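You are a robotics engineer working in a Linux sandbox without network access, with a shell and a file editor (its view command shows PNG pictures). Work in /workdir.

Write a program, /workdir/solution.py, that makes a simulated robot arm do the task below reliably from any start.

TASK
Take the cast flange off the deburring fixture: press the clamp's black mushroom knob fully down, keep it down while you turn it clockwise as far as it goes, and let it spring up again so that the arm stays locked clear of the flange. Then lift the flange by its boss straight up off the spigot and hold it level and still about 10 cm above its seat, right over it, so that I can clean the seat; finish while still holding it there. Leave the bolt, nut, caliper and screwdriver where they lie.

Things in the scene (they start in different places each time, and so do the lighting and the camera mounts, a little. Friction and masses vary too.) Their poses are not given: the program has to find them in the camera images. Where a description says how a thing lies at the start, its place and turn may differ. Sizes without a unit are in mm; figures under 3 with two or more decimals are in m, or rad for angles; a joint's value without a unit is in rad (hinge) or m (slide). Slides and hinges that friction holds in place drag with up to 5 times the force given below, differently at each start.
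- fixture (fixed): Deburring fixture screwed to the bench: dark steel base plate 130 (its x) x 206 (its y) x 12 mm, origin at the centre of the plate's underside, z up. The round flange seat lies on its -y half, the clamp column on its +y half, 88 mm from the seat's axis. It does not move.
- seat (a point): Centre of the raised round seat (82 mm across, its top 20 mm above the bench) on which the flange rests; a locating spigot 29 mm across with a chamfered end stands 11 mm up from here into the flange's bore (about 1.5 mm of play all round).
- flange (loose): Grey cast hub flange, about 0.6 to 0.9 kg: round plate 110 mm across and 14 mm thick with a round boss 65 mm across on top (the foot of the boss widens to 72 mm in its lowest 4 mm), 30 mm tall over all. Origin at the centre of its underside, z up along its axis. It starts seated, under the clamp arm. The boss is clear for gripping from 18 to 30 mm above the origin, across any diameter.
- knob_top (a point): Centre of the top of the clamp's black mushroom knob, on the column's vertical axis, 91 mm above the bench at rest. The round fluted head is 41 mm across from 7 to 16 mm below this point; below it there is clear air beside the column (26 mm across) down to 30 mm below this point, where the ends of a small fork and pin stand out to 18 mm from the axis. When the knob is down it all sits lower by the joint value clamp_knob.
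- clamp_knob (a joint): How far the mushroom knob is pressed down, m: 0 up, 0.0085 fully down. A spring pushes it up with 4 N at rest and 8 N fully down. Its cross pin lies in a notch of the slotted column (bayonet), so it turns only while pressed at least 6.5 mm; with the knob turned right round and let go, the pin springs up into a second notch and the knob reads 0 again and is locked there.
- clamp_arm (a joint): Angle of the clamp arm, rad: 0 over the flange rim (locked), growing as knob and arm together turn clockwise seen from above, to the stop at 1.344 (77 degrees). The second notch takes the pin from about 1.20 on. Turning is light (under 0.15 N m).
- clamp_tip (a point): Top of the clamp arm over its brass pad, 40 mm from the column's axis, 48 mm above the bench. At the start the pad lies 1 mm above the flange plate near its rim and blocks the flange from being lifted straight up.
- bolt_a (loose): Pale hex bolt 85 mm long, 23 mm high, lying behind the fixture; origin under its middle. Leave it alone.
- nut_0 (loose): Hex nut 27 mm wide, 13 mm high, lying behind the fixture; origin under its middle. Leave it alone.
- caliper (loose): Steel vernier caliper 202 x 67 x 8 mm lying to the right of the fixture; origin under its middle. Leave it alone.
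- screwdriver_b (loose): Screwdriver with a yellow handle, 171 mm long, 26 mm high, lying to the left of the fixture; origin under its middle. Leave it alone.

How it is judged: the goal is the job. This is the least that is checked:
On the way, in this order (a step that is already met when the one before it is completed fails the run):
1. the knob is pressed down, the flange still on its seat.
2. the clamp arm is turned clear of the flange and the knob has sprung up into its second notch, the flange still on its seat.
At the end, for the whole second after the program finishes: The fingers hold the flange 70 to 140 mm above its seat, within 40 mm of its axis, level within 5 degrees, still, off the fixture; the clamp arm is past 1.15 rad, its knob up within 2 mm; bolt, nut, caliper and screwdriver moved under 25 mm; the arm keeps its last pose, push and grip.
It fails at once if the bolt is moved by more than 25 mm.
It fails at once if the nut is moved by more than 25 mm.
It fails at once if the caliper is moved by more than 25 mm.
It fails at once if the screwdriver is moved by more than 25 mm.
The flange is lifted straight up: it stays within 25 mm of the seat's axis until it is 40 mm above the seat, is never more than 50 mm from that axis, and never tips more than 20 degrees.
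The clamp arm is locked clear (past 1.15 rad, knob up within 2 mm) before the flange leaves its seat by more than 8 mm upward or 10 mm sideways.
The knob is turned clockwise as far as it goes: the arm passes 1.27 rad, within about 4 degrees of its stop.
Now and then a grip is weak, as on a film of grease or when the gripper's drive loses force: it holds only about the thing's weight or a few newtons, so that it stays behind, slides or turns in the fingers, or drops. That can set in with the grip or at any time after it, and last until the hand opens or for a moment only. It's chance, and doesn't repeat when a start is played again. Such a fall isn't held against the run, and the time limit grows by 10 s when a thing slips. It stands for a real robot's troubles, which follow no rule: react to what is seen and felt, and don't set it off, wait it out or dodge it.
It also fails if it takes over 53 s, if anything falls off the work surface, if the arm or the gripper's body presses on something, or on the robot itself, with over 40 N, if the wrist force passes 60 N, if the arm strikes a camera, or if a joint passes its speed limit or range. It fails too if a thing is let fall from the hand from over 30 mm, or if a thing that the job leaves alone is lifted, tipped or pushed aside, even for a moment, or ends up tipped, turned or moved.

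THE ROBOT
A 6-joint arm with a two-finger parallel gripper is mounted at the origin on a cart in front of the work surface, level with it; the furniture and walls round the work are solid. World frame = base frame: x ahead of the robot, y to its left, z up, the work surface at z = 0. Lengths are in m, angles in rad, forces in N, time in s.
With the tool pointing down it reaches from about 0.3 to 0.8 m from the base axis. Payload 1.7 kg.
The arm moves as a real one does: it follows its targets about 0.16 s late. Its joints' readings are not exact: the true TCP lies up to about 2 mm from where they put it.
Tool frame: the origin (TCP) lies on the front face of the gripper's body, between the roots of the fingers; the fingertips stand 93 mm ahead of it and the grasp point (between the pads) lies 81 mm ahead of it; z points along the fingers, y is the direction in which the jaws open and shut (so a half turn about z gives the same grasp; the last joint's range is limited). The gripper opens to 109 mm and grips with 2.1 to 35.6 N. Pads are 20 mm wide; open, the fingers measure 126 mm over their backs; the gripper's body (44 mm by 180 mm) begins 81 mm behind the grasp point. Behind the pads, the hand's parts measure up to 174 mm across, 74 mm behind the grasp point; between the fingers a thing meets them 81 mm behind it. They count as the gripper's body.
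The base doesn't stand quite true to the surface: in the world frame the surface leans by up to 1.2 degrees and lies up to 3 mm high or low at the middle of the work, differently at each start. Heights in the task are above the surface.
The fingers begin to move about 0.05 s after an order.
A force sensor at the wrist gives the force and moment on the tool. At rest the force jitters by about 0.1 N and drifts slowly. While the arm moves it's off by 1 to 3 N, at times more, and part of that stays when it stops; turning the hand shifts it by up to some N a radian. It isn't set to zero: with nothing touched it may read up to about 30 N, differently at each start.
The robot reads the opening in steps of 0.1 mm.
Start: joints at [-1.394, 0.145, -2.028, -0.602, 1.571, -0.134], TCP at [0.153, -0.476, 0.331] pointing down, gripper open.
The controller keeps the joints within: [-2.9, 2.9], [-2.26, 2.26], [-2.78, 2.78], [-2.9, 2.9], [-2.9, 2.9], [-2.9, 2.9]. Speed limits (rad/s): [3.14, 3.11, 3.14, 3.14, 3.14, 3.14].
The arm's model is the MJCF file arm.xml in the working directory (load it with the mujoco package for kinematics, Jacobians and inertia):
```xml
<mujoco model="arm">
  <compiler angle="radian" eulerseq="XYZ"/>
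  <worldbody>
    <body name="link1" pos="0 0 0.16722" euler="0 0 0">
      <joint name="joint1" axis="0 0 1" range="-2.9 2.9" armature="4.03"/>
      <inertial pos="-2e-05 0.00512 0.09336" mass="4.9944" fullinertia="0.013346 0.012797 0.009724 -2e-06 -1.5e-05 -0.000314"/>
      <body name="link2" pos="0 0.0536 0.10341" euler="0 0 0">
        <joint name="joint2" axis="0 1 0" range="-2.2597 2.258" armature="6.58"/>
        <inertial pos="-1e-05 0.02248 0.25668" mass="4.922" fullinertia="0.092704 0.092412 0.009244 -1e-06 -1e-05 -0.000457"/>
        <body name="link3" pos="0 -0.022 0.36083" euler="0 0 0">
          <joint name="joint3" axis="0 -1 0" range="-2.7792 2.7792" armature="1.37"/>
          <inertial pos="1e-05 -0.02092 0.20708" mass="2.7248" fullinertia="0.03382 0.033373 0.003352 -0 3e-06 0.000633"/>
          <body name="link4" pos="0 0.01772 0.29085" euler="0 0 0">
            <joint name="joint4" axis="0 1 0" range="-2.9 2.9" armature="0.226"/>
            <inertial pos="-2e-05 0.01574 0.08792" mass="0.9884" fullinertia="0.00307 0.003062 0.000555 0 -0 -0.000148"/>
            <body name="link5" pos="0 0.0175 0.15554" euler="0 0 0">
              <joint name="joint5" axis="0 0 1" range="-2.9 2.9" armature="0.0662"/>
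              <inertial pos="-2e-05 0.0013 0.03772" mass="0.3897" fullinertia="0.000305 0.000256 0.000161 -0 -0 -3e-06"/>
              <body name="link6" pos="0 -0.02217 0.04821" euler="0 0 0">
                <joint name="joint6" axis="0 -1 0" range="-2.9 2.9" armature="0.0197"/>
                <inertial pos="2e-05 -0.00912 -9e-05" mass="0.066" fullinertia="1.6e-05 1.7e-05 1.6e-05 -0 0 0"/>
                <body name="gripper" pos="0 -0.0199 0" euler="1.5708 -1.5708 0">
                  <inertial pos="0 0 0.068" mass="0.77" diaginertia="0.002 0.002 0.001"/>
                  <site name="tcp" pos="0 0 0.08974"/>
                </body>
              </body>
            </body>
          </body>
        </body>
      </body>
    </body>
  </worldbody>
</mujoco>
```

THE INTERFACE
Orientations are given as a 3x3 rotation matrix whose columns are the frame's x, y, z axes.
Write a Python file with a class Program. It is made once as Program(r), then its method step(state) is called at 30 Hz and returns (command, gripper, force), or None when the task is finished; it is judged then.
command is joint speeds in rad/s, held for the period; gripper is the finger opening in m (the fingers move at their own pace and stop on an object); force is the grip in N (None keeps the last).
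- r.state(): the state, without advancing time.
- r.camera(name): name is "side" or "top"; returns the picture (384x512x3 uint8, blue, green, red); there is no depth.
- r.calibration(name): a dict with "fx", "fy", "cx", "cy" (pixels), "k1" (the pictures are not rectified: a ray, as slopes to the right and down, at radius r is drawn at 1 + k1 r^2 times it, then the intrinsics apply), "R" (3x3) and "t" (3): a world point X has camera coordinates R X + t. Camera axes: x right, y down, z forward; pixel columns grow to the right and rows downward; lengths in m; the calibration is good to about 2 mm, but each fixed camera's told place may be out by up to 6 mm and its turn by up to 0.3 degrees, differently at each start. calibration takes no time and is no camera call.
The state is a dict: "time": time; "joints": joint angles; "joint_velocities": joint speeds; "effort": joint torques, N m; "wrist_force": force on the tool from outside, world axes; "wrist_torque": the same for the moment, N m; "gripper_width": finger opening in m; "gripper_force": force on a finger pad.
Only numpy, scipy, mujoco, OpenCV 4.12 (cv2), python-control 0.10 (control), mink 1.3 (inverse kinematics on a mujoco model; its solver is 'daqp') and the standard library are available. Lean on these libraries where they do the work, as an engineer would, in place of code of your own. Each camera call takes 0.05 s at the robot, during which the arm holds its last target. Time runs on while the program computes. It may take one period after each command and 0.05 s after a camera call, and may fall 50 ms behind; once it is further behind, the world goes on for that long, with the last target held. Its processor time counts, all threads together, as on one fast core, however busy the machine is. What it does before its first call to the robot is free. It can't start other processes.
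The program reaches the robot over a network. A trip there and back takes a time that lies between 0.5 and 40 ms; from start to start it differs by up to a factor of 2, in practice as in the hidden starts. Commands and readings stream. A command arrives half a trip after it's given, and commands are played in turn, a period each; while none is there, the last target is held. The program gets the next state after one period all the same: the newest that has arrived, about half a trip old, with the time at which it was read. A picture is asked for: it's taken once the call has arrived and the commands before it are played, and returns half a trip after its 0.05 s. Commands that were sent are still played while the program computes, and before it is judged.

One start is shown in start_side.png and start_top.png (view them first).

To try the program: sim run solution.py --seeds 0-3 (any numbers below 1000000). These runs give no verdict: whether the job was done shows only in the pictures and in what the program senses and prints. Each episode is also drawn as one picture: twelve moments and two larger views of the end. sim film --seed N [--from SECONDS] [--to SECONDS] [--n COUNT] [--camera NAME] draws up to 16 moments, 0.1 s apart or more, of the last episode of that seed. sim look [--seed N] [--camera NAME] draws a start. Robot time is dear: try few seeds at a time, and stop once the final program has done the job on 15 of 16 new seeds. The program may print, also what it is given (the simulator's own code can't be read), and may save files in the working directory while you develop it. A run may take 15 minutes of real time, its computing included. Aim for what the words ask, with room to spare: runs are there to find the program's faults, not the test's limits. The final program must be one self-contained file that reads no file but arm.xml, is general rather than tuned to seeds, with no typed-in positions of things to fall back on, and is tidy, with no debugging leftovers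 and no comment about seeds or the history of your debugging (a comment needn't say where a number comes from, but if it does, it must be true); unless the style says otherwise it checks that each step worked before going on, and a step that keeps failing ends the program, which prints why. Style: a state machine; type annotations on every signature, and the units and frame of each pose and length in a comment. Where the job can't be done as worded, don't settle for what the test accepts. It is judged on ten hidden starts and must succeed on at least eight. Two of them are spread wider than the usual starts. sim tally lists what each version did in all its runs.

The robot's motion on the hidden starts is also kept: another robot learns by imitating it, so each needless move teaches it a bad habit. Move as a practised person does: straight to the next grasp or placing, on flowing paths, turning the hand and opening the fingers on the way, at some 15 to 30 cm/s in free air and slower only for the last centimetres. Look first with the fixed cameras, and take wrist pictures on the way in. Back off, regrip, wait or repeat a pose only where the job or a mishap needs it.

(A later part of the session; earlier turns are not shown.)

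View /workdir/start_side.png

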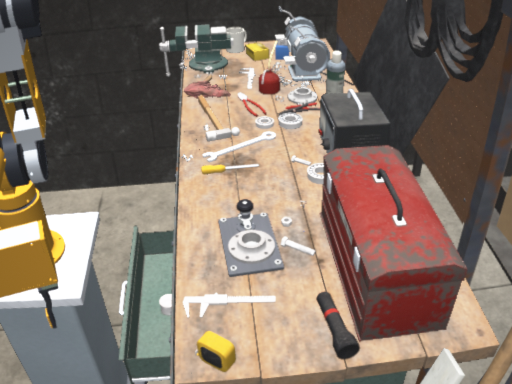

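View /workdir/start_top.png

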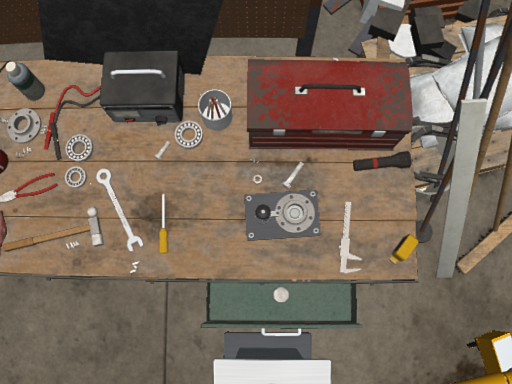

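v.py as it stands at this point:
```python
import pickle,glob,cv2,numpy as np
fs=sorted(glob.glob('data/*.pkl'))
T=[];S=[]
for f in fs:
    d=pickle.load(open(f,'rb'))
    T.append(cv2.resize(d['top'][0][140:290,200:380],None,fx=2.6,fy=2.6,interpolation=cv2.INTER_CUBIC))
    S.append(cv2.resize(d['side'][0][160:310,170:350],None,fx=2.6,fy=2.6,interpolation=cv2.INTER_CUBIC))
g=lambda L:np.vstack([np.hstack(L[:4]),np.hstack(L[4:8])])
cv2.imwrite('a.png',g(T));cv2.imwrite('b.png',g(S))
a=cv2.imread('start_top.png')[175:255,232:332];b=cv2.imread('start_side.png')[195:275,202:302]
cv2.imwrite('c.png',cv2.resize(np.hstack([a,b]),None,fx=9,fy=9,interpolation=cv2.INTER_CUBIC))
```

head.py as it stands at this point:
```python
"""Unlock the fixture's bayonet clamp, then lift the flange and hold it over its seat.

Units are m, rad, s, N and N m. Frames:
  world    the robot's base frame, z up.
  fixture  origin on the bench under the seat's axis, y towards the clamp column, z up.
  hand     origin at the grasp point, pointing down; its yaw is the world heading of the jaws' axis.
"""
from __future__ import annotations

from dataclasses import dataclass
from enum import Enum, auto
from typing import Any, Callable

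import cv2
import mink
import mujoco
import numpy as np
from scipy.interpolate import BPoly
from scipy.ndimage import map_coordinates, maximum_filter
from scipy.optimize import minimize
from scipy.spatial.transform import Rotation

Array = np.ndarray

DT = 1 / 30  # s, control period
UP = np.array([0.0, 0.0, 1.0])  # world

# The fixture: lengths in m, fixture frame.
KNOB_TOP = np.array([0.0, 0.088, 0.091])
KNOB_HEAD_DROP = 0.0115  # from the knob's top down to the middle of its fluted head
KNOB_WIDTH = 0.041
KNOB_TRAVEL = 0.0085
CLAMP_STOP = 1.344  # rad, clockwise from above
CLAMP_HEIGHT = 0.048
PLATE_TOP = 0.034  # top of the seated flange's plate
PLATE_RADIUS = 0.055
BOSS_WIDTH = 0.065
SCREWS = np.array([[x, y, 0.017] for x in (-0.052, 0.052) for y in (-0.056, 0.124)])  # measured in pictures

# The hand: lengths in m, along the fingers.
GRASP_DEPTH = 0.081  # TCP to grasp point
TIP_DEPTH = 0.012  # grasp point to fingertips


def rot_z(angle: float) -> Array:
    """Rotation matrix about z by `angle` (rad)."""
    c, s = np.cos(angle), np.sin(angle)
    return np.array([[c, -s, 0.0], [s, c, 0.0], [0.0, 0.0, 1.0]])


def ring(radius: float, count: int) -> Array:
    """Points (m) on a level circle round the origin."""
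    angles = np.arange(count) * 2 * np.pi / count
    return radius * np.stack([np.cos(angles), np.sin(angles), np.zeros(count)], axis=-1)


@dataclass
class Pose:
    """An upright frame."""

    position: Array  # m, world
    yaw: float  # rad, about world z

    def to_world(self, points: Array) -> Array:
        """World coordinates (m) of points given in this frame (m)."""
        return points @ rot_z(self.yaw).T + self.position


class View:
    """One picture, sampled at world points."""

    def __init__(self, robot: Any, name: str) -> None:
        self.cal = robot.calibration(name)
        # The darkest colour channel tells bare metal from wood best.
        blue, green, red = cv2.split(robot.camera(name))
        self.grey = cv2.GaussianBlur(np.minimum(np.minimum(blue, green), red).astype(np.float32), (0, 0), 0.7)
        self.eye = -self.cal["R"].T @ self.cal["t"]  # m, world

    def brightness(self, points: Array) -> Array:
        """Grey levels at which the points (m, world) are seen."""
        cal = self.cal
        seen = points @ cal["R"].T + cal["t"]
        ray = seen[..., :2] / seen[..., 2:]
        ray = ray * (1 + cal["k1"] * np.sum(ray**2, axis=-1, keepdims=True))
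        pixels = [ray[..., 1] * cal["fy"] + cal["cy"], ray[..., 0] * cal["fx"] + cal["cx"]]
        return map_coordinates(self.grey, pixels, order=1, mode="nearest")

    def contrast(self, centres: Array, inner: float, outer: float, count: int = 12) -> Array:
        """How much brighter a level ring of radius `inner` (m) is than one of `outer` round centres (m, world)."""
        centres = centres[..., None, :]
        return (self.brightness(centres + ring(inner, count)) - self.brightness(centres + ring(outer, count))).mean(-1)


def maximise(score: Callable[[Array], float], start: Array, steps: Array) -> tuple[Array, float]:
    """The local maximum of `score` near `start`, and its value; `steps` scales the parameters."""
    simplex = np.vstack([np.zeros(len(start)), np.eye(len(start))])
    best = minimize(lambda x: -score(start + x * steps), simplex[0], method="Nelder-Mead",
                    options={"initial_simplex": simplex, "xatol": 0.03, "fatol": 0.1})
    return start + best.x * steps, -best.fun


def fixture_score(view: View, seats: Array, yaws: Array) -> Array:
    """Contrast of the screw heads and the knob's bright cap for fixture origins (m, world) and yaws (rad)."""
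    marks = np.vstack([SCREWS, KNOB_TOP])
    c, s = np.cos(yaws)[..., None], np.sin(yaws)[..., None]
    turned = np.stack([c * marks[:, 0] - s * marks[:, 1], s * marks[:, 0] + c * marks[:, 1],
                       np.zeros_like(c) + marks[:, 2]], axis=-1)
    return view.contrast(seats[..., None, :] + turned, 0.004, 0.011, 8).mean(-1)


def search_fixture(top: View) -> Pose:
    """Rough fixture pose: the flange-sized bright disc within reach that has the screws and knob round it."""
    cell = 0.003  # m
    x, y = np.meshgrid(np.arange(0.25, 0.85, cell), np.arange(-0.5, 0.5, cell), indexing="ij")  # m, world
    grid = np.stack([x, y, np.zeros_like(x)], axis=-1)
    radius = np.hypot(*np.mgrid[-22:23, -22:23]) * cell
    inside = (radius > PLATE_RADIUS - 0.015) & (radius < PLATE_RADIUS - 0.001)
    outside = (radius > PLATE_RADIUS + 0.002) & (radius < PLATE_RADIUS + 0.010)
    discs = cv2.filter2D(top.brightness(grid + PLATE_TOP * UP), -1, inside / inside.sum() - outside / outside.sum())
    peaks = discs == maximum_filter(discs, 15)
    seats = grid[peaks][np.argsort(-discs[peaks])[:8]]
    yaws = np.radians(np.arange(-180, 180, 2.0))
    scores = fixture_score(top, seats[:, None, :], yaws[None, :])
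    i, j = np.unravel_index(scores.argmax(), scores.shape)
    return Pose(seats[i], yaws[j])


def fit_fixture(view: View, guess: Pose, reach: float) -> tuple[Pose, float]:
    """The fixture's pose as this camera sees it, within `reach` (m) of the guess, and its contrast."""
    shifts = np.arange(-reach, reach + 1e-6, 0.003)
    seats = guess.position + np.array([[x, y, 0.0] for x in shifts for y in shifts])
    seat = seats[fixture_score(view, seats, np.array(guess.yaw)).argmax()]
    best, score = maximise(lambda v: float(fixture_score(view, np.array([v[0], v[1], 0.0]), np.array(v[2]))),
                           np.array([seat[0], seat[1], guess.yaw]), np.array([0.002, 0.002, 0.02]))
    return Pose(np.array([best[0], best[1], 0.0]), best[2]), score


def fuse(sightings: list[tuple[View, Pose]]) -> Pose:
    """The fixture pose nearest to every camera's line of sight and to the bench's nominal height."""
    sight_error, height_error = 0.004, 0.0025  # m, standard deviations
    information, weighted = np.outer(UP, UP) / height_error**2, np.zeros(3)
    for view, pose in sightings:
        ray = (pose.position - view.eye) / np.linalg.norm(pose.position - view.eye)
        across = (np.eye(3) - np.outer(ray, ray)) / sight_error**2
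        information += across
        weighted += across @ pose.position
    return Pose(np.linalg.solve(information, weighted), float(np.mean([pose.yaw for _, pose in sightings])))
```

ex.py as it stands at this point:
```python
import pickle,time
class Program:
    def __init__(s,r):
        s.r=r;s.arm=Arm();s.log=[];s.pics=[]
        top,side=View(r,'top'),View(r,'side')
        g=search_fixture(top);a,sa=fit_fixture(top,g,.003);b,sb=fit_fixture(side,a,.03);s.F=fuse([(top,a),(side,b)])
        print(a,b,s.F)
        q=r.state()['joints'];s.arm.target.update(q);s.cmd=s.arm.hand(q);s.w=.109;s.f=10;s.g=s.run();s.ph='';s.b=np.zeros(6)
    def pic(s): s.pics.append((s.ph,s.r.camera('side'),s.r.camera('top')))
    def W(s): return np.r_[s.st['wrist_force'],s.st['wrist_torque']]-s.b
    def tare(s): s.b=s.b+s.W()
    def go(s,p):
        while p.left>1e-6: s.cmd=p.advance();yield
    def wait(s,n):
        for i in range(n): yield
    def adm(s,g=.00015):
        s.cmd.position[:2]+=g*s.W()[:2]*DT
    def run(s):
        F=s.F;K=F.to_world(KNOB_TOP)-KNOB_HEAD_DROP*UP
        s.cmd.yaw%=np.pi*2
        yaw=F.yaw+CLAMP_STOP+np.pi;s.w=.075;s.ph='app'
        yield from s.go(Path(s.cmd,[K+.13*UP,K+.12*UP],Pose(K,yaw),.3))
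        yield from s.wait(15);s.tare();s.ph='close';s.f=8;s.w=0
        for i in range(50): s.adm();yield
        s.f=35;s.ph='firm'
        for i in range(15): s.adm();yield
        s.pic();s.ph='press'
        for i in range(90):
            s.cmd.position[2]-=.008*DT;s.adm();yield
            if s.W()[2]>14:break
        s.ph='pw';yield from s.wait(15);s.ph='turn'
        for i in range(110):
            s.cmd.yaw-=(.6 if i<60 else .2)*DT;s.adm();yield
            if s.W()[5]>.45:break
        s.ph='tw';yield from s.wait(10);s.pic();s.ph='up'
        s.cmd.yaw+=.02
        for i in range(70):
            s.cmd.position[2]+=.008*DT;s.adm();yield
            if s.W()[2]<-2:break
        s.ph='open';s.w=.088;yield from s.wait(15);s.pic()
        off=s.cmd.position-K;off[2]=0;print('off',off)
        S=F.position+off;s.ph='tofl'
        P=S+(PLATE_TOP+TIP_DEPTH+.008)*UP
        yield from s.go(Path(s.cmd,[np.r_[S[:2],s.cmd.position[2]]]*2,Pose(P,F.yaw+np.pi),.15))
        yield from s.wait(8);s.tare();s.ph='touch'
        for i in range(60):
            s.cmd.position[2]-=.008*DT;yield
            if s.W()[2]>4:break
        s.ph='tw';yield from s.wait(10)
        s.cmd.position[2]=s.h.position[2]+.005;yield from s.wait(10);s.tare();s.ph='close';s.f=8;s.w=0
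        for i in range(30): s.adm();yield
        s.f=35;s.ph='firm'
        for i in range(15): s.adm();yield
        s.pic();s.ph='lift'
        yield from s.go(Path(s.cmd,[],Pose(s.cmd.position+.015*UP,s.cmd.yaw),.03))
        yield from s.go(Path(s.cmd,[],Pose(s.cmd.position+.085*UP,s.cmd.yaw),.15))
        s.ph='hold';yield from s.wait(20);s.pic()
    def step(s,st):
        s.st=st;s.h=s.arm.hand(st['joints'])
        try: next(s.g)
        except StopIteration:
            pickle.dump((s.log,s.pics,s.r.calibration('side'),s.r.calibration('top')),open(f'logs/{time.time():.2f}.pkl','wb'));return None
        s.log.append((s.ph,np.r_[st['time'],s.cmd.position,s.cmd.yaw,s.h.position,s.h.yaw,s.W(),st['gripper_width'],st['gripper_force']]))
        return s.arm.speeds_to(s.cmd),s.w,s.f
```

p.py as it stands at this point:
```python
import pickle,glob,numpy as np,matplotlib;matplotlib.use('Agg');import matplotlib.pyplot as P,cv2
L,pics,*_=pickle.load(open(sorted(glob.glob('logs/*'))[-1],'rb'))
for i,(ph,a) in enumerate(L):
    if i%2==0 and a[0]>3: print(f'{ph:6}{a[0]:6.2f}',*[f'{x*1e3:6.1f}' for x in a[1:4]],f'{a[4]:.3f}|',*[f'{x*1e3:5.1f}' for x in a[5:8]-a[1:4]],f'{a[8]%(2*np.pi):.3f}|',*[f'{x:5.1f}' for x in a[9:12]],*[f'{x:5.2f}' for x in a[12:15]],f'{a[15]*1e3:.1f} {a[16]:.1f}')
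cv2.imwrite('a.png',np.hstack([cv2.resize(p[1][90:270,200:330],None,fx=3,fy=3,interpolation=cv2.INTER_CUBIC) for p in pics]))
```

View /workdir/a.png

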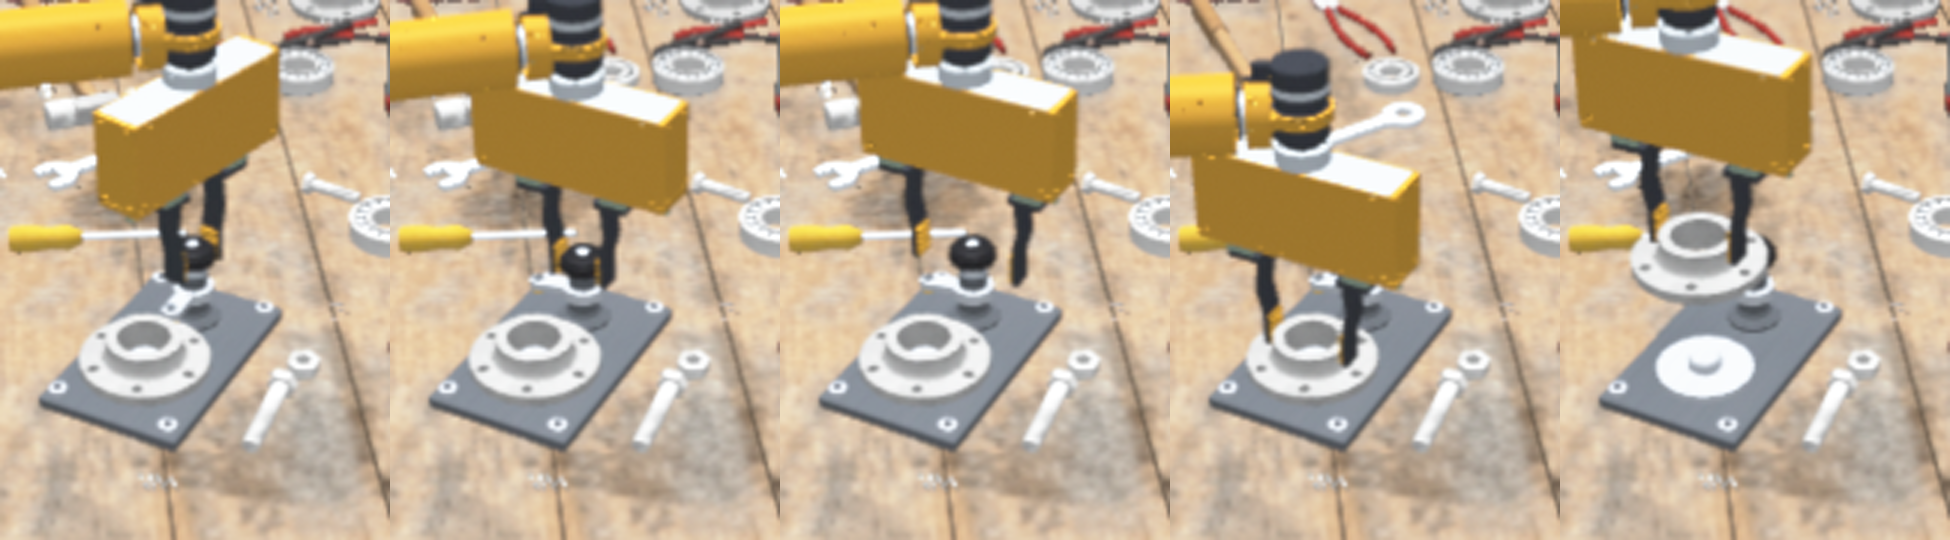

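```bash
cd /workdir; cat > vis2.py <<'E'

def clamp_angle(view: View, fixture: Pose) -> float:
    """The angle (rad) at which the bright clamp arm stands out best from what lies beside it."""
    along = np.linspace(0.024, 0.036, 5)  # m from the column's axis

    def strip(across: float) -> Array:
        """Points (m) on a line beside the arm's centre line, in a frame on the column's axis that turns with it."""
        return np.stack([np.full(5, across), -along, np.full(5, CLAMP_HEIGHT)], axis=-1)

    strips = np.array([strip(across) for across in (-0.005, 0.0, 0.005, -0.012, 0.012)])
    column = fixture.to_world(KNOB_TOP * [1, 1, 0])
    angles = np.arange(-0.1, CLAMP_STOP + 0.2, 0.02)
    grey = view.brightness(np.array([Pose(column, fixture.yaw - angle).to_world(strips) for angle in angles])).mean(-1)
    return float(angles[(grey[:, :3].mean(-1) - 0.3 * grey[:, 3:].mean(-1)).argmax()])


def knob_depth(view: View, fixture: Pose) -> float:
    """How far (m) the knob's bright cap is seen below its height at rest."""
    depths = np.arange(-0.004, KNOB_TRAVEL + 0.003, 0.0005)
    return float(depths[view.contrast(fixture.to_world(KNOB_TOP) - depths[:, None] * UP, 0.002, 0.010).argmax()])


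def flange_shift(view: View, fixture: Pose) -> tuple[Array, float]:
    """Level shift (m, world) of the flange's rim from the seat's axis as this camera sees it, and its contrast."""
    rim = fixture.to_world(RIM_HEIGHT * UP)
    steps = np.arange(-0.036, 0.0361, 0.003)
    shifts = np.array([[x, y, 0.0] for x in steps for y in steps])
    start = shifts[view.contrast(rim + shifts, PLATE_RADIUS - 0.004, PLATE_RADIUS + 0.004, 36).argmax()]
    best, score = maximise(
        lambda v: float(view.contrast(rim + [v[0], v[1], 0.0], PLATE_RADIUS - 0.003, PLATE_RADIUS + 0.003, 48)),
        start[:2], np.full(2, 0.002))
    return np.array([best[0], best[1], 0.0]), score

E
sed -i 's/^PLATE_RADIUS = 0.055/RIM_HEIGHT = 0.031  # where the edge of that plate shows in pictures\nPLATE_RADIUS = 0.055/; s/^from typing import Any, Callable/from typing import Any, Callable, Generator/; /import Rotation/d' head.py
cat > v5.py <<'E'
exec(open('head.py').read()+open('vis2.py').read())
import pickle,glob
class R:
    def __init__(s,d):s.d=d
    def camera(s,n):return s.d[n][0]
    def calibration(s,n):return s.d[n][1]
for f in sorted(glob.glob('data/*.pkl')):
    r=R(pickle.load(open(f,'rb')));top,side=View(r,'top'),View(r,'side')
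    g=search_fixture(top);a,sa=fit_fixture(top,g,.003);b,sb=fit_fixture(side,a,.03)
    print(round(clamp_angle(side,b),2),round(knob_depth(side,b),4),flange_shift(side,b),flange_shift(top,a))
L,pics,cs,ct=pickle.load(open(sorted(glob.glob('logs/*'))[0],'rb'))
b=Pose(np.array([0.52673334, 0.04882127, 0.]),-0.57976)
for p in pics:
    side=View(R({'side':(p[1],cs)}),'side');print(p[0],clamp_angle(side,b),knob_depth(side,b),flange_shift(side,b))
E
python v5.py
```

```text
0.02 -0.001 (array([ 7.26461411e-05, -1.13018513e-04,  0.00000000e+00]), np.float64(53.0337028503418)) (array([-2.18505859e-04,  4.40673828e-05,  0.00000000e+00]), np.float64(49.9217643737793))
-0.02 -0.0005 (array([-1.11114979e-05,  6.85361624e-05,  0.00000000e+00]), np.float64(53.8376350402832)) (array([4.79647160e-04, 7.56549835e-06, 0.00000000e+00]), np.float64(56.28892135620117))
0.02 0.0015 (array([0.00021698, 0.0004393 , 0.        ]), np.float64(71.26676177978516)) (array([0.00016766, 0.00026322, 0.        ]), np.float64(60.493709564208984))
-0.02 0.0 (array([-0.00041489, -0.0008289 ,  0.        ]), np.float64(63.3145866394043)) (array([2.84339905e-04, 9.86213684e-05, 0.00000000e+00]), np.float64(51.37227249145508))
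-0.02 0.0 (array([-1.55582428e-04, -6.32801056e-05,  0.00000000e+00]), np.float64(56.596622467041016)) (array([-0.00011925,  0.00019854,  0.        ]), np.float64(50.270599365234375))
0.0 -0.0005 (array([-0.00051505, -0.00143071,  0.        ]), np.float64(69.85061645507812)) (array([-1.83868408e-06, -1.44870758e-04,  0.00000000e+00]), np.float64(45.4627799987793))
-0.02 -0.0005 (array([-0.00010016, -0.00157479,  0.        ]), np.float64(65.50664520263672)) (array([-5.48973083e-05,  3.11922073e-04,  0.00000000e+00]), np.float64(54.39744186401367))
0.0 -0.0005 (array([-0.00034261, -0.00125015,  0.        ]), np.float64(57.57622146606445)) (array([6.91127777e-05, 9.65604782e-05, 0.00000000e+00]), np.float64(51.36820602416992))
firm -0.01999999999999999 0.0 (array([-1.07626915e-05,  3.32176685e-05,  0.00000000e+00]), np.float64(54.04866409301758))
tw 1.4000000000000001 0.008 (array([5.94925880e-06, 1.32141232e-04, 0.00000000e+00]), np.float64(55.09514236450195))
open 1.4000000000000001 -0.0005 (array([5.94925880e-06, 1.32141232e-04, 0.00000000e+00]), np.float64(55.01335525512695))
firm 1.36 0.011 (array([-0.00193327,  0.00042332,  0.        ]), np.float64(51.47938919067383))
hold 1.06 0.004 (array([ 0.01410978, -0.01655659,  0.        ]), np.float64(25.28801155090332))
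```

```bash
cd /workdir; cat > prog.py <<'E'

class State(Enum):
    LOOK = auto()
    REACH_KNOB = auto()
    GRIP_KNOB = auto()
    PRESS_KNOB = auto()
    TURN_KNOB = auto()
    RELEASE_KNOB = auto()
    REACH_FLANGE = auto()
    GRIP_FLANGE = auto()
    LIFT_FLANGE = auto()
    HOLD_FLANGE = auto()
    RELEASE_FLANGE = auto()
    DONE = auto()


class GiveUp(Exception):
    """A step keeps failing; the message says why."""


Motion = Generator[None, None, None]  # yields once a period
Step = Generator[None, None, State]  # yields once a period, then returns the next state

MAX_TRIES = 4
LIGHT_GRIP, FIRM_GRIP = 8.0, 35.0  # N
KNOB_OPENING, BOSS_OPENING = 0.075, 0.088  # m
PRESS_FORCE = 17.0  # N, about twice the knob's spring when fully down
TIP_CLEARANCE = 0.0045  # m from the flange's plate up to the fingertips, to clear the foot of the boss
LIFT_HEIGHT = 0.100  # m


class Program:
    """The state machine. A state's method sets the hand's target each period and returns the next state."""

    def __init__(self, robot: Any) -> None:
        self.robot = robot
        self.arm = Arm()
        self.steps: dict[State, Callable[[], Step]] = {
            State.LOOK: self.look,
            State.REACH_KNOB: self.reach_knob,
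            State.GRIP_KNOB: self.grip_knob,
            State.PRESS_KNOB: self.press_knob,
            State.TURN_KNOB: self.turn_knob,
            State.RELEASE_KNOB: self.release_knob,
            State.REACH_FLANGE: self.reach_flange,
            State.GRIP_FLANGE: self.grip_flange,
            State.LIFT_FLANGE: self.lift_flange,
            State.HOLD_FLANGE: self.hold_flange,
            State.RELEASE_FLANGE: self.release_flange,
        }
        self.state = State.LOOK
        self.running = self.look()

        self.reading = robot.state()
        self.arm.target.update(self.reading["joints"])
        self.hand = self.arm.hand(self.reading["joints"])  # where the hand is
        self.target = self.arm.hand(self.reading["joints"])  # where it is told to be
        self.opening = self.reading["gripper_width"]  # m
        self.grip = LIGHT_GRIP  # N
        self.wrenches: deque[Array] = deque(maxlen=4)  # latest raw force (N) and moment (N m), world
        self.bias = np.zeros(6)  # the same with nothing touched

        self.fixture = Pose(np.zeros(3), 0.0)  # best estimate, filled in by LOOK and refined by touch
        self.side_fixture = Pose(np.zeros(3), 0.0)  # as the side camera sees it, that camera's errors included
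        self.jaw_yaw = 0.0  # rad, world: hand yaw with the jaws along the fixture's x axis
        self.clamp = 0.0  # rad, clamp angle when the knob was gripped
        self.knob_grips: list[Pose] = []  # hand poses with the knob between the pads
        self.stop_felt = False
        self.seated_height = 0.0  # m, world z of the hand as it grips the seated flange
        self.trouble = ""  # why the last attempt was broken off
        self.tries = {"knob": 0, "flange": 0}

    def step(self, state: dict[str, Any]) -> tuple[Array, float, float] | None:
        """One period: joint speeds (rad/s), finger opening (m) and grip (N), or None at the end."""
        self.reading = state
        self.hand = self.arm.hand(state["joints"])
        self.hand.yaw = self.target.yaw + wrap(self.hand.yaw - self.target.yaw)
        self.wrenches.append(np.r_[state["wrist_force"], state["wrist_torque"]])
        while self.state is not State.DONE:
            try:
                next(self.running)
                return self.arm.speeds_to(self.target), self.opening, self.grip
            except StopIteration as finished:
                self.state = finished.value
                if self.state is not State.DONE:
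                    self.running = self.steps[self.state]()
            except GiveUp as reason:
                print(f"Giving up in {self.state.name}: {reason}")
                self.state = State.DONE
        return None

    # Senses and small motions.

    @property
    def force(self) -> Array:
        """Contact force on the hand (N, world)."""
        return (self.wrenches[-1] - self.bias)[:3]

    @property
    def twist(self) -> float:
        """Contact moment on the hand about world z (N m); positive resists a clockwise turn."""
        return float(self.wrenches[-1][5] - self.bias[5])

    def tare(self) -> None:
        """Take the latest wrist readings as zero."""
        self.bias = np.mean(self.wrenches, axis=0)

    def holding(self, width: float) -> bool:
        """Whether the fingers grip a thing of this width (m) with at least half the force asked for."""
        return abs(self.reading["gripper_width"] - width) < 0.006 and self.reading["gripper_force"] > self.grip / 2

    def give_way(self) -> Array:
        """Level shift of the target (m, world) for this period that eases a sideways load."""
        sideways = self.force * [1, 1, 0]
        size = np.linalg.norm(sideways)
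        speed = np.clip(0.0004 * (size - 3.0), 0.0, 0.012)  # m/s; up to 3 N may be the sensor's error
        return sideways / max(size, 1e-6) * speed * DT

    def retry(self, part: str) -> None:
        """Count a failed attempt on this part."""
        self.tries[part] += 1
        if self.tries[part] >= MAX_TRIES:
            raise GiveUp(f"{MAX_TRIES} attempts on the {part} failed; in the last, {self.trouble}")
        print(f"{self.reading['time']:.1f} s: {self.trouble}; trying again")

    def follow(self, path: Path) -> Motion:
        """Run the target along a path through free air."""
        while path.left > 0:
            self.target = path.advance()
            yield

    def settle(self, distance: float) -> Motion:
        """Let the hand catch up to within `distance` (m) of its target."""
        for _ in range(15):
            if np.linalg.norm(self.hand.position - self.target.position) < distance:
                return
            yield

    def open_fingers(self, opening: float) -> Motion:
        """Open the fingers to nearly `opening` (m)."""
        self.opening, self.grip = opening, FIRM_GRIP
        for _ in range(30):
            if self.reading["gripper_width"] > opening - 0.012:
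                return
            yield
        raise GiveUp("the fingers don't open")

    def close_on(self, width: float) -> Generator[None, None, bool]:
        """Close lightly on a thing `width` (m) across that can't move far, centre on it, then grip firmly."""
        self.opening, self.grip = 0.0, LIGHT_GRIP
        for _ in range(75):
            yield
            gap = self.reading["gripper_width"] - width
            if gap > 0.012:
                self.tare()
                continue
            self.target.position += self.give_way()
            jaws = rot_z(self.hand.yaw)[:, 0]
            if gap < -0.006:
                return False
            if gap > 0.001 and abs(self.force @ jaws) > 4.0:
                # One pad touches first: the hand is half the gap off centre.
                self.target.position += jaws * np.sign(self.force @ jaws) * min(gap, 0.006) * 2.0 * DT
            elif gap <= 0.001 and self.holding(width):
                if self.grip == FIRM_GRIP:
                    return True
                self.grip = FIRM_GRIP
        return False

    def knob_grasp(self) -> Pose:
        """Hand pose on the knob at rest from which the rest of the turn ends with the jaws set for the flange."""
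        return Pose(self.fixture.to_world(KNOB_TOP) - KNOB_GRASP_DROP * UP, self.jaw_yaw + CLAMP_STOP - self.clamp)

    def refine_fixture(self) -> None:
        """Shift the fixture so that the knob lies midway between the pads in each grip on it."""
        jaws = np.array([rot_z(grip.yaw)[:2, 0] for grip in self.knob_grips])
        offsets = np.array([grip.position - self.fixture.to_world(KNOB_TOP) for grip in self.knob_grips])[:, :2]
        self.fixture.position[:2] += np.linalg.solve(jaws.T @ jaws + 0.05 * np.eye(2), jaws.T @ np.sum(jaws * offsets, 1))

    # The states.

    def look(self) -> Step:
        """Find the fixture in both cameras."""
        for _ in range(MAX_TRIES):
            top, side = View(self.robot, "top"), View(self.robot, "side")
            top_fixture, top_contrast = fit_fixture(top, search_fixture(top), 0.003)
            self.side_fixture, side_contrast = fit_fixture(side, top_fixture, 0.030)
            if min(top_contrast, side_contrast) > 15 and abs(wrap(top_fixture.yaw - self.side_fixture.yaw)) < 0.1:
                break
            yield
        else:
            raise GiveUp("the cameras don't show the fixture")
        self.fixture = fuse([(top, top_fixture), (side, self.side_fixture)])
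        # Of the two like grasps, take the one that keeps the last joint nearest the middle of its range.
        joints, knob = self.reading["joints"], self.fixture.to_world(KNOB_TOP)
        swing = np.arctan2(knob[1], knob[0]) - np.arctan2(self.hand.position[1], self.hand.position[0])
        middle = self.hand.yaw + swing + joints[5] - CLAMP_STOP / 2
        self.jaw_yaw = middle + wrap(2 * (self.fixture.yaw - middle)) / 2
        return State.REACH_KNOB

    def reach_knob(self) -> Step:
        """Swing over the knob and come straight down round it."""
        grasp = self.knob_grasp()
        self.opening = KNOB_OPENING
        distance = np.linalg.norm((grasp.position - self.target.position)[:2])
        rise = min(distance, 0.12) * UP
        yield from self.follow(Path(self.target, [grasp.position + rise] * 2, grasp, 0.30))
        yield from self.settle(0.012)
        return State.GRIP_KNOB

    def grip_knob(self) -> Step:
        """Take the knob by its head."""
        if not (yield from self.close_on(KNOB_WIDTH)):
            self.trouble = "the fingers got no firm grip on the knob"
            return State.RELEASE_KNOB
        self.knob_grips.append(self.hand)
        return State.PRESS_KNOB

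    def press_knob(self) -> Step:
        """Push the knob down until it bottoms out."""
        start = self.hand.position[2]
        free_travel = KNOB_TRAVEL if self.tries["knob"] == 0 else 0.002  # m; between its notches it stays nearly down
        while self.force[2] < PRESS_FORCE - 3.0:
            if start - self.hand.position[2] > KNOB_TRAVEL + 0.004 or not self.holding(KNOB_WIDTH):
                self.trouble = "the fingers slid down the knob"
                return State.RELEASE_KNOB
            if start - self.target.position[2] > KNOB_TRAVEL + 0.012:
                self.trouble = "the hand didn't follow the push"
                return State.RELEASE_KNOB
            speed = 0.022 if start - self.target.position[2] < free_travel else 0.006  # m/s
            self.target.position += self.give_way() - speed * DT * UP
            yield
        return State.TURN_KNOB

    def turn_knob(self) -> Step:
        """Turn the knob clockwise, keeping it pressed, until the stop is felt."""
        start, stop_yaw = self.hand, self.hand.yaw - (CLAMP_STOP - self.clamp)
        rate, drags = 0.0, [0.2]  # rad/s; moments (N m) met while the knob turned
        while True:
            to_go = self.hand.yaw - stop_yaw
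            if (self.force[2] < PRESS_FORCE / 2 or start.position[2] - self.hand.position[2] > 0.003
                    or not self.holding(KNOB_WIDTH)):
                self.trouble = "the knob slipped while it was held down"
                return State.RELEASE_KNOB
            if to_go < 0.2 and self.twist > np.median(drags) + 0.25:
                self.stop_felt = True
                self.knob_grips.append(self.hand)
                self.trouble = "the clamp didn't lock at its stop"
                return State.RELEASE_KNOB
            if to_go < -0.3 or self.target.yaw < self.hand.yaw - 0.5 or self.twist > 1.2:
                self.trouble = "the knob didn't follow the hand round to its stop"
                return State.RELEASE_KNOB
            if start.yaw - self.hand.yaw > 0.03:
                drags.append(self.twist)
            rate = min(rate + 4.0 * DT, 1.2, np.sqrt(0.15**2 + 2 * 2.0 * max(self.target.yaw - stop_yaw - 0.02, 0.0)))
            push = np.clip(0.0002 * (PRESS_FORCE - self.force[2]), -0.004, 0.004)  # m/s
            self.target.yaw -= rate * DT
            self.target.position += self.give_way() - push * DT * UP
            yield

    def release_knob(self) -> Step:
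        """Let the knob spring up, and see whether the clamp is locked clear."""
        self.target = Pose(np.r_[self.hand.position[:2], self.target.position[2]], self.hand.yaw)
        self.opening = BOSS_OPENING
        rest = np.r_[self.hand.position[:2], self.knob_grasp().position[2]]
        yield from self.follow(Path(self.target, [], Pose(rest, self.hand.yaw), 0.05))
        yield from self.open_fingers(BOSS_OPENING)
        if self.knob_grips:
            self.refine_fixture()
        side = View(self.robot, "side")
        angle, depth = clamp_angle(side, self.side_fixture), knob_depth(side, self.side_fixture)
        if self.stop_felt and angle > CLAMP_STOP - 0.15 and depth < 0.0035:
            return State.REACH_FLANGE
        self.retry("knob")
        self.clamp, self.stop_felt = float(np.clip(angle, 0.0, CLAMP_STOP)), False
        return State.REACH_KNOB

    def reach_flange(self) -> Step:
        """Come down astride the boss until the fingertips feel the flange's plate."""
        on_plate = self.fixture.to_world((PLATE_TOP + TIP_DEPTH) * UP)  # hand position (m, world) at the touch
        above = np.r_[on_plate[:2], self.target.position[2]]
        creep = 0.015  # m/s
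        path = Path(self.target, [above, above], Pose(on_plate + 0.005 * UP, self.jaw_yaw), 0.18, creep)
        self.opening = BOSS_OPENING
        self.tare()
        while self.force[2] < 6.0 and self.reading["gripper_force"] < 1.0:
            if path.left > 0:
                self.target = path.advance()
            elif self.target.position[2] > on_plate[2] - 0.015:
                self.target.position -= creep * DT * UP
            else:
                raise GiveUp("the flange isn't where its seat is")
            yield
        self.seated_height = self.hand.position[2] + TIP_CLEARANCE
        self.target.position[2] = self.seated_height
        for _ in range(2):
            yield
        return State.GRIP_FLANGE

    def grip_flange(self) -> Step:
        """Take the flange by its boss."""
        if not (yield from self.close_on(BOSS_WIDTH)):
            self.trouble = "the fingers got no firm grip on the boss"
            return State.RELEASE_FLANGE
        return State.LIFT_FLANGE

    def lift_flange(self) -> Step:
        """Draw the flange gently off the spigot, then lift it straight up."""
        speed = 0.0  # m/s
        while (left := self.seated_height + LIFT_HEIGHT - self.target.position[2]) > 1e-5:
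            if not self.holding(BOSS_WIDTH):
                self.trouble = "the flange slipped while it was lifted"
                return State.RELEASE_FLANGE
            if self.force[2] < -30.0:
                self.trouble = "the flange caught on the fixture"
                return State.RELEASE_FLANGE
            on_spigot = self.hand.position[2] - self.seated_height < SPIGOT_HEIGHT
            speed = min(speed + 0.4 * DT, 0.05 if on_spigot else 0.16, np.sqrt(2 * 0.3 * left), left / DT)
            self.target.position += speed * DT * UP + on_spigot * self.give_way()
            yield
        return State.HOLD_FLANGE

    def hold_flange(self) -> Step:
        """Come to rest and make sure that the flange hangs in the fingers."""
        for _ in range(18):
            if not self.holding(BOSS_WIDTH):
                self.trouble = "the flange slipped while it was held"
                return State.RELEASE_FLANGE
            yield
        if np.mean(self.wrenches, axis=0)[2] - self.bias[2] > -2.0:
            self.trouble = "the flange's weight isn't felt"
            return State.RELEASE_FLANGE
        return State.DONE

    def release_flange(self) -> Step:
        """After a mishap: put the flange back if it is still in the fingers, let go, and see where it lies."""
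        if self.reading["gripper_width"] > BOSS_WIDTH - 0.006:
            path = Path(self.target, [], Pose(np.r_[self.target.position[:2], self.seated_height], self.target.yaw), 0.1)
            while path.left > 0 and self.force[2] < 6.0 and self.reading["gripper_width"] > BOSS_WIDTH - 0.006:
                self.target = path.advance()
                yield
            yield from self.settle(0.003)
        self.retry("flange")
        yield from self.open_fingers(BOSS_OPENING)
        for _ in range(10):
            yield
        print(flange_shift(View(self.robot, "side"), self.side_fixture))
        return State.REACH_FLANGE
E
python - <<'E'
h=open('head.py').read()
h=h.replace("from dataclasses","from collections import deque\nfrom dataclasses")
h=h.replace("KNOB_HEAD_DROP = 0.0115  # from the knob's top down to the middle of its fluted head","KNOB_GRASP_DROP = 0.010  # from the knob's top down to the grasp point on its fluted head")
h=h.replace("BOSS_WIDTH = 0.065\n","BOSS_WIDTH = 0.065\nSPIGOT_HEIGHT = 0.011  # above the seat\n")
h=h.replace("def rot_z",'''def wrap(angle: float) -> float:
    """The same angle (rad) between -pi and pi."""
    return (angle + np.pi) % (2 * np.pi) - np.pi


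def rot_z''',1)
open('head.py','w').write(h)
E
cat head.py vis2.py arm.py prog.py > solution.py
cat > devtail.py <<'E'

import pickle,time
_P=Program;_V=View;PICS=[];FAULT={}
class View(_V):
    def __init__(s,r,n):
        class R:
            def calibration(_,n):return r.calibration(n)
            def camera(_,n):
                im=r.camera(n);PICS.append((n,im,r.calibration(n)));return im
        super().__init__(R(),n)
def _spy(f):
    def g(*a):
        o=f(*a);print('  ',f.__name__,o);return o
    return g
clamp_angle=_spy(clamp_angle);knob_depth=_spy(knob_depth)
class Program(_P):
    def __init__(s,r):
        super().__init__(r);s.log=[];s.tr=[];s.t0=0;s.weak=None
    def step(s,st):
        o=super().step(st)
        if not s.tr or s.tr[-1][0]!=s.state.name: s.tr.append((s.state.name,round(st['time'],1)));s.t0=st['time']
        s.log.append((s.state.name,np.r_[st['time'],s.target.position,s.target.yaw,s.hand.position,s.hand.yaw,s.wrenches[-1]-s.bias,st['gripper_width'],st['gripper_force'],st['joints']]))
        if o is None:
            fn=f'logs/{time.time():.2f}.pkl'
            print(fn,' '.join(f'{a}@{b}' for a,b in s.tr));print('fixture',(s.fixture.position*1e3).round(1),round(s.fixture.yaw,2),'seated',round(s.seated_height*1e3,1))
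            pickle.dump((s.log,PICS,vars(s.side_fixture),vars(s.fixture)),open(fn,'wb'));return None
        return s.inject(o,st)
    def inject(s,o,st): return o
E
cat > p.py <<'E'
import pickle,glob,sys,numpy as np
L,pics,*_=pickle.load(open(sys.argv[1],'rb'));t0,t1,k=float(sys.argv[2]),float(sys.argv[3]),int(sys.argv[4])
for i,(ph,a) in enumerate(L):
    if i%k==0 and t0<a[0]<t1: print(f'{ph[:9]:9}{a[0]:6.2f}',*[f'{x*1e3:5.1f}' for x in a[1:4]],f'{a[4]:.3f}|',*[f'{x*1e3:5.1f}' for x in a[5:8]],f'{a[8]:.3f}|',*[f'{x:5.1f}' for x in a[9:12]],f'{a[14]:5.2f} {a[15]*1e3:.1f} {a[16]:.1f}')
E
cat solution.py devtail.py > dev.py; sim run dev.py --seeds 1-4
```

```text
seed 1: ran (11.86 s, 0.07 s of it while the program computed)
  peaks (forces smoothed over 0.04 s; joint_speed as a share of its limit): {'wrist_N': 24.59, 'joint_speed': 0.37}
  printed:
       clamp_angle 1.3000000000000003
       knob_depth -0.001
    logs/1799223584.01.pkl REACH_KNOB@0.0 GRIP_KNOB@3.2 PRESS_KNOB@3.6 TURN_KNOB@4.6 RELEASE_KNOB@6.4 REACH_FLANGE@6.7 GRIP_FLANGE@8.4 LIFT_FLANGE@8.7 HOLD_FLANGE@9.9 DONE@10.5
    fixture [505.6 -26.1  -1.6] 0.54 seated 49.5
seed 2: ran (12.05 s, 0.07 s of it while the program computed)
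  peaks (forces smoothed over 0.04 s; joint_speed as a share of its limit): {'wrist_N': 37.16, 'joint_speed': 0.38}
  printed:
       clamp_angle 1.36
       knob_depth 0.0
    logs/1799223585.70.pkl REACH_KNOB@0.0 GRIP_KNOB@3.3 PRESS_KNOB@3.7 TURN_KNOB@4.4 RELEASE_KNOB@6.2 REACH_FLANGE@6.6 GRIP_FLANGE@8.6 LIFT_FLANGE@8.9 HOLD_FLANGE@10.1 DONE@10.7
    fixture [ 5.403e+02 -6.600e+01  3.000e-01] -0.49 seated 45.5
seed 3: ran (12.45 s, 0.1 s of it while the program computed)
  peaks (forces smoothed over 0.04 s; joint_speed as a share of its limit): {'wrist_N': 32.87, 'joint_speed': 0.37}
  printed:
       clamp_angle 1.2600000000000002
       knob_depth 0.0014999999999999996
    logs/1799223591.29.pkl REACH_KNOB@0.0 GRIP_KNOB@3.2 PRESS_KNOB@3.8 TURN_KNOB@4.7 RELEASE_KNOB@6.5 REACH_FLANGE@6.9 GRIP_FLANGE@9.0 LIFT_FLANGE@9.3 HOLD_FLANGE@10.5 DONE@11.1
    fixture [484.5 -63.7  -0.9] 0.1 seated 43.5
seed 4: ran (16.32 s)
  peaks (forces smoothed over 0.04 s; joint_speed as a share of its limit): {'wrist_N': 25.26, 'joint_speed': 0.37}
  printed:
       clamp_angle 0.3800000000000001
       knob_depth 0.006
    5.8 s: the knob slipped while it was held down; trying again
       clamp_angle 0.8400000000000002
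       knob_depth 0.006
    8.2 s: the knob slipped while it was held down; trying again
       clamp_angle 1.3200000000000003
       knob_depth 0.0
    logs/1799223592.67.pkl REACH_KNOB@0.0 GRIP_KNOB@3.6 PRESS_KNOB@4.0 TURN_KNOB@4.8 RELEASE_KNOB@5.4 REACH_KNOB@5.8 GRIP_KNOB@6.0 PRESS_KNOB@6.4 TURN_KNOB@7.3 RELEASE_KNOB@7.9 REACH_KNOB@8.2 GRIP_KNOB@8.5 PRESS_KNOB@8.9 TURN_KNOB@10.0 RELEASE_KNOB@10.8 REACH_FLANGE@11.2 GRIP_FLANGE@12.8 LIFT_FLANGE@13.1 HOLD_FLANGE@14.4 DONE@15.0
    fixture [557.7  31.   -0.7] -0.51 seated 51.7
seed 1 drawn, picture: /workdir/pics/film_13_1.png
seed 2 drawn, picture: /workdir/pics/film_13_2.png
seed 3 drawn, picture: /workdir/pics/film_13_3.png
seed 4 drawn, picture: /workdir/pics/film_13_4.png
4 run
```

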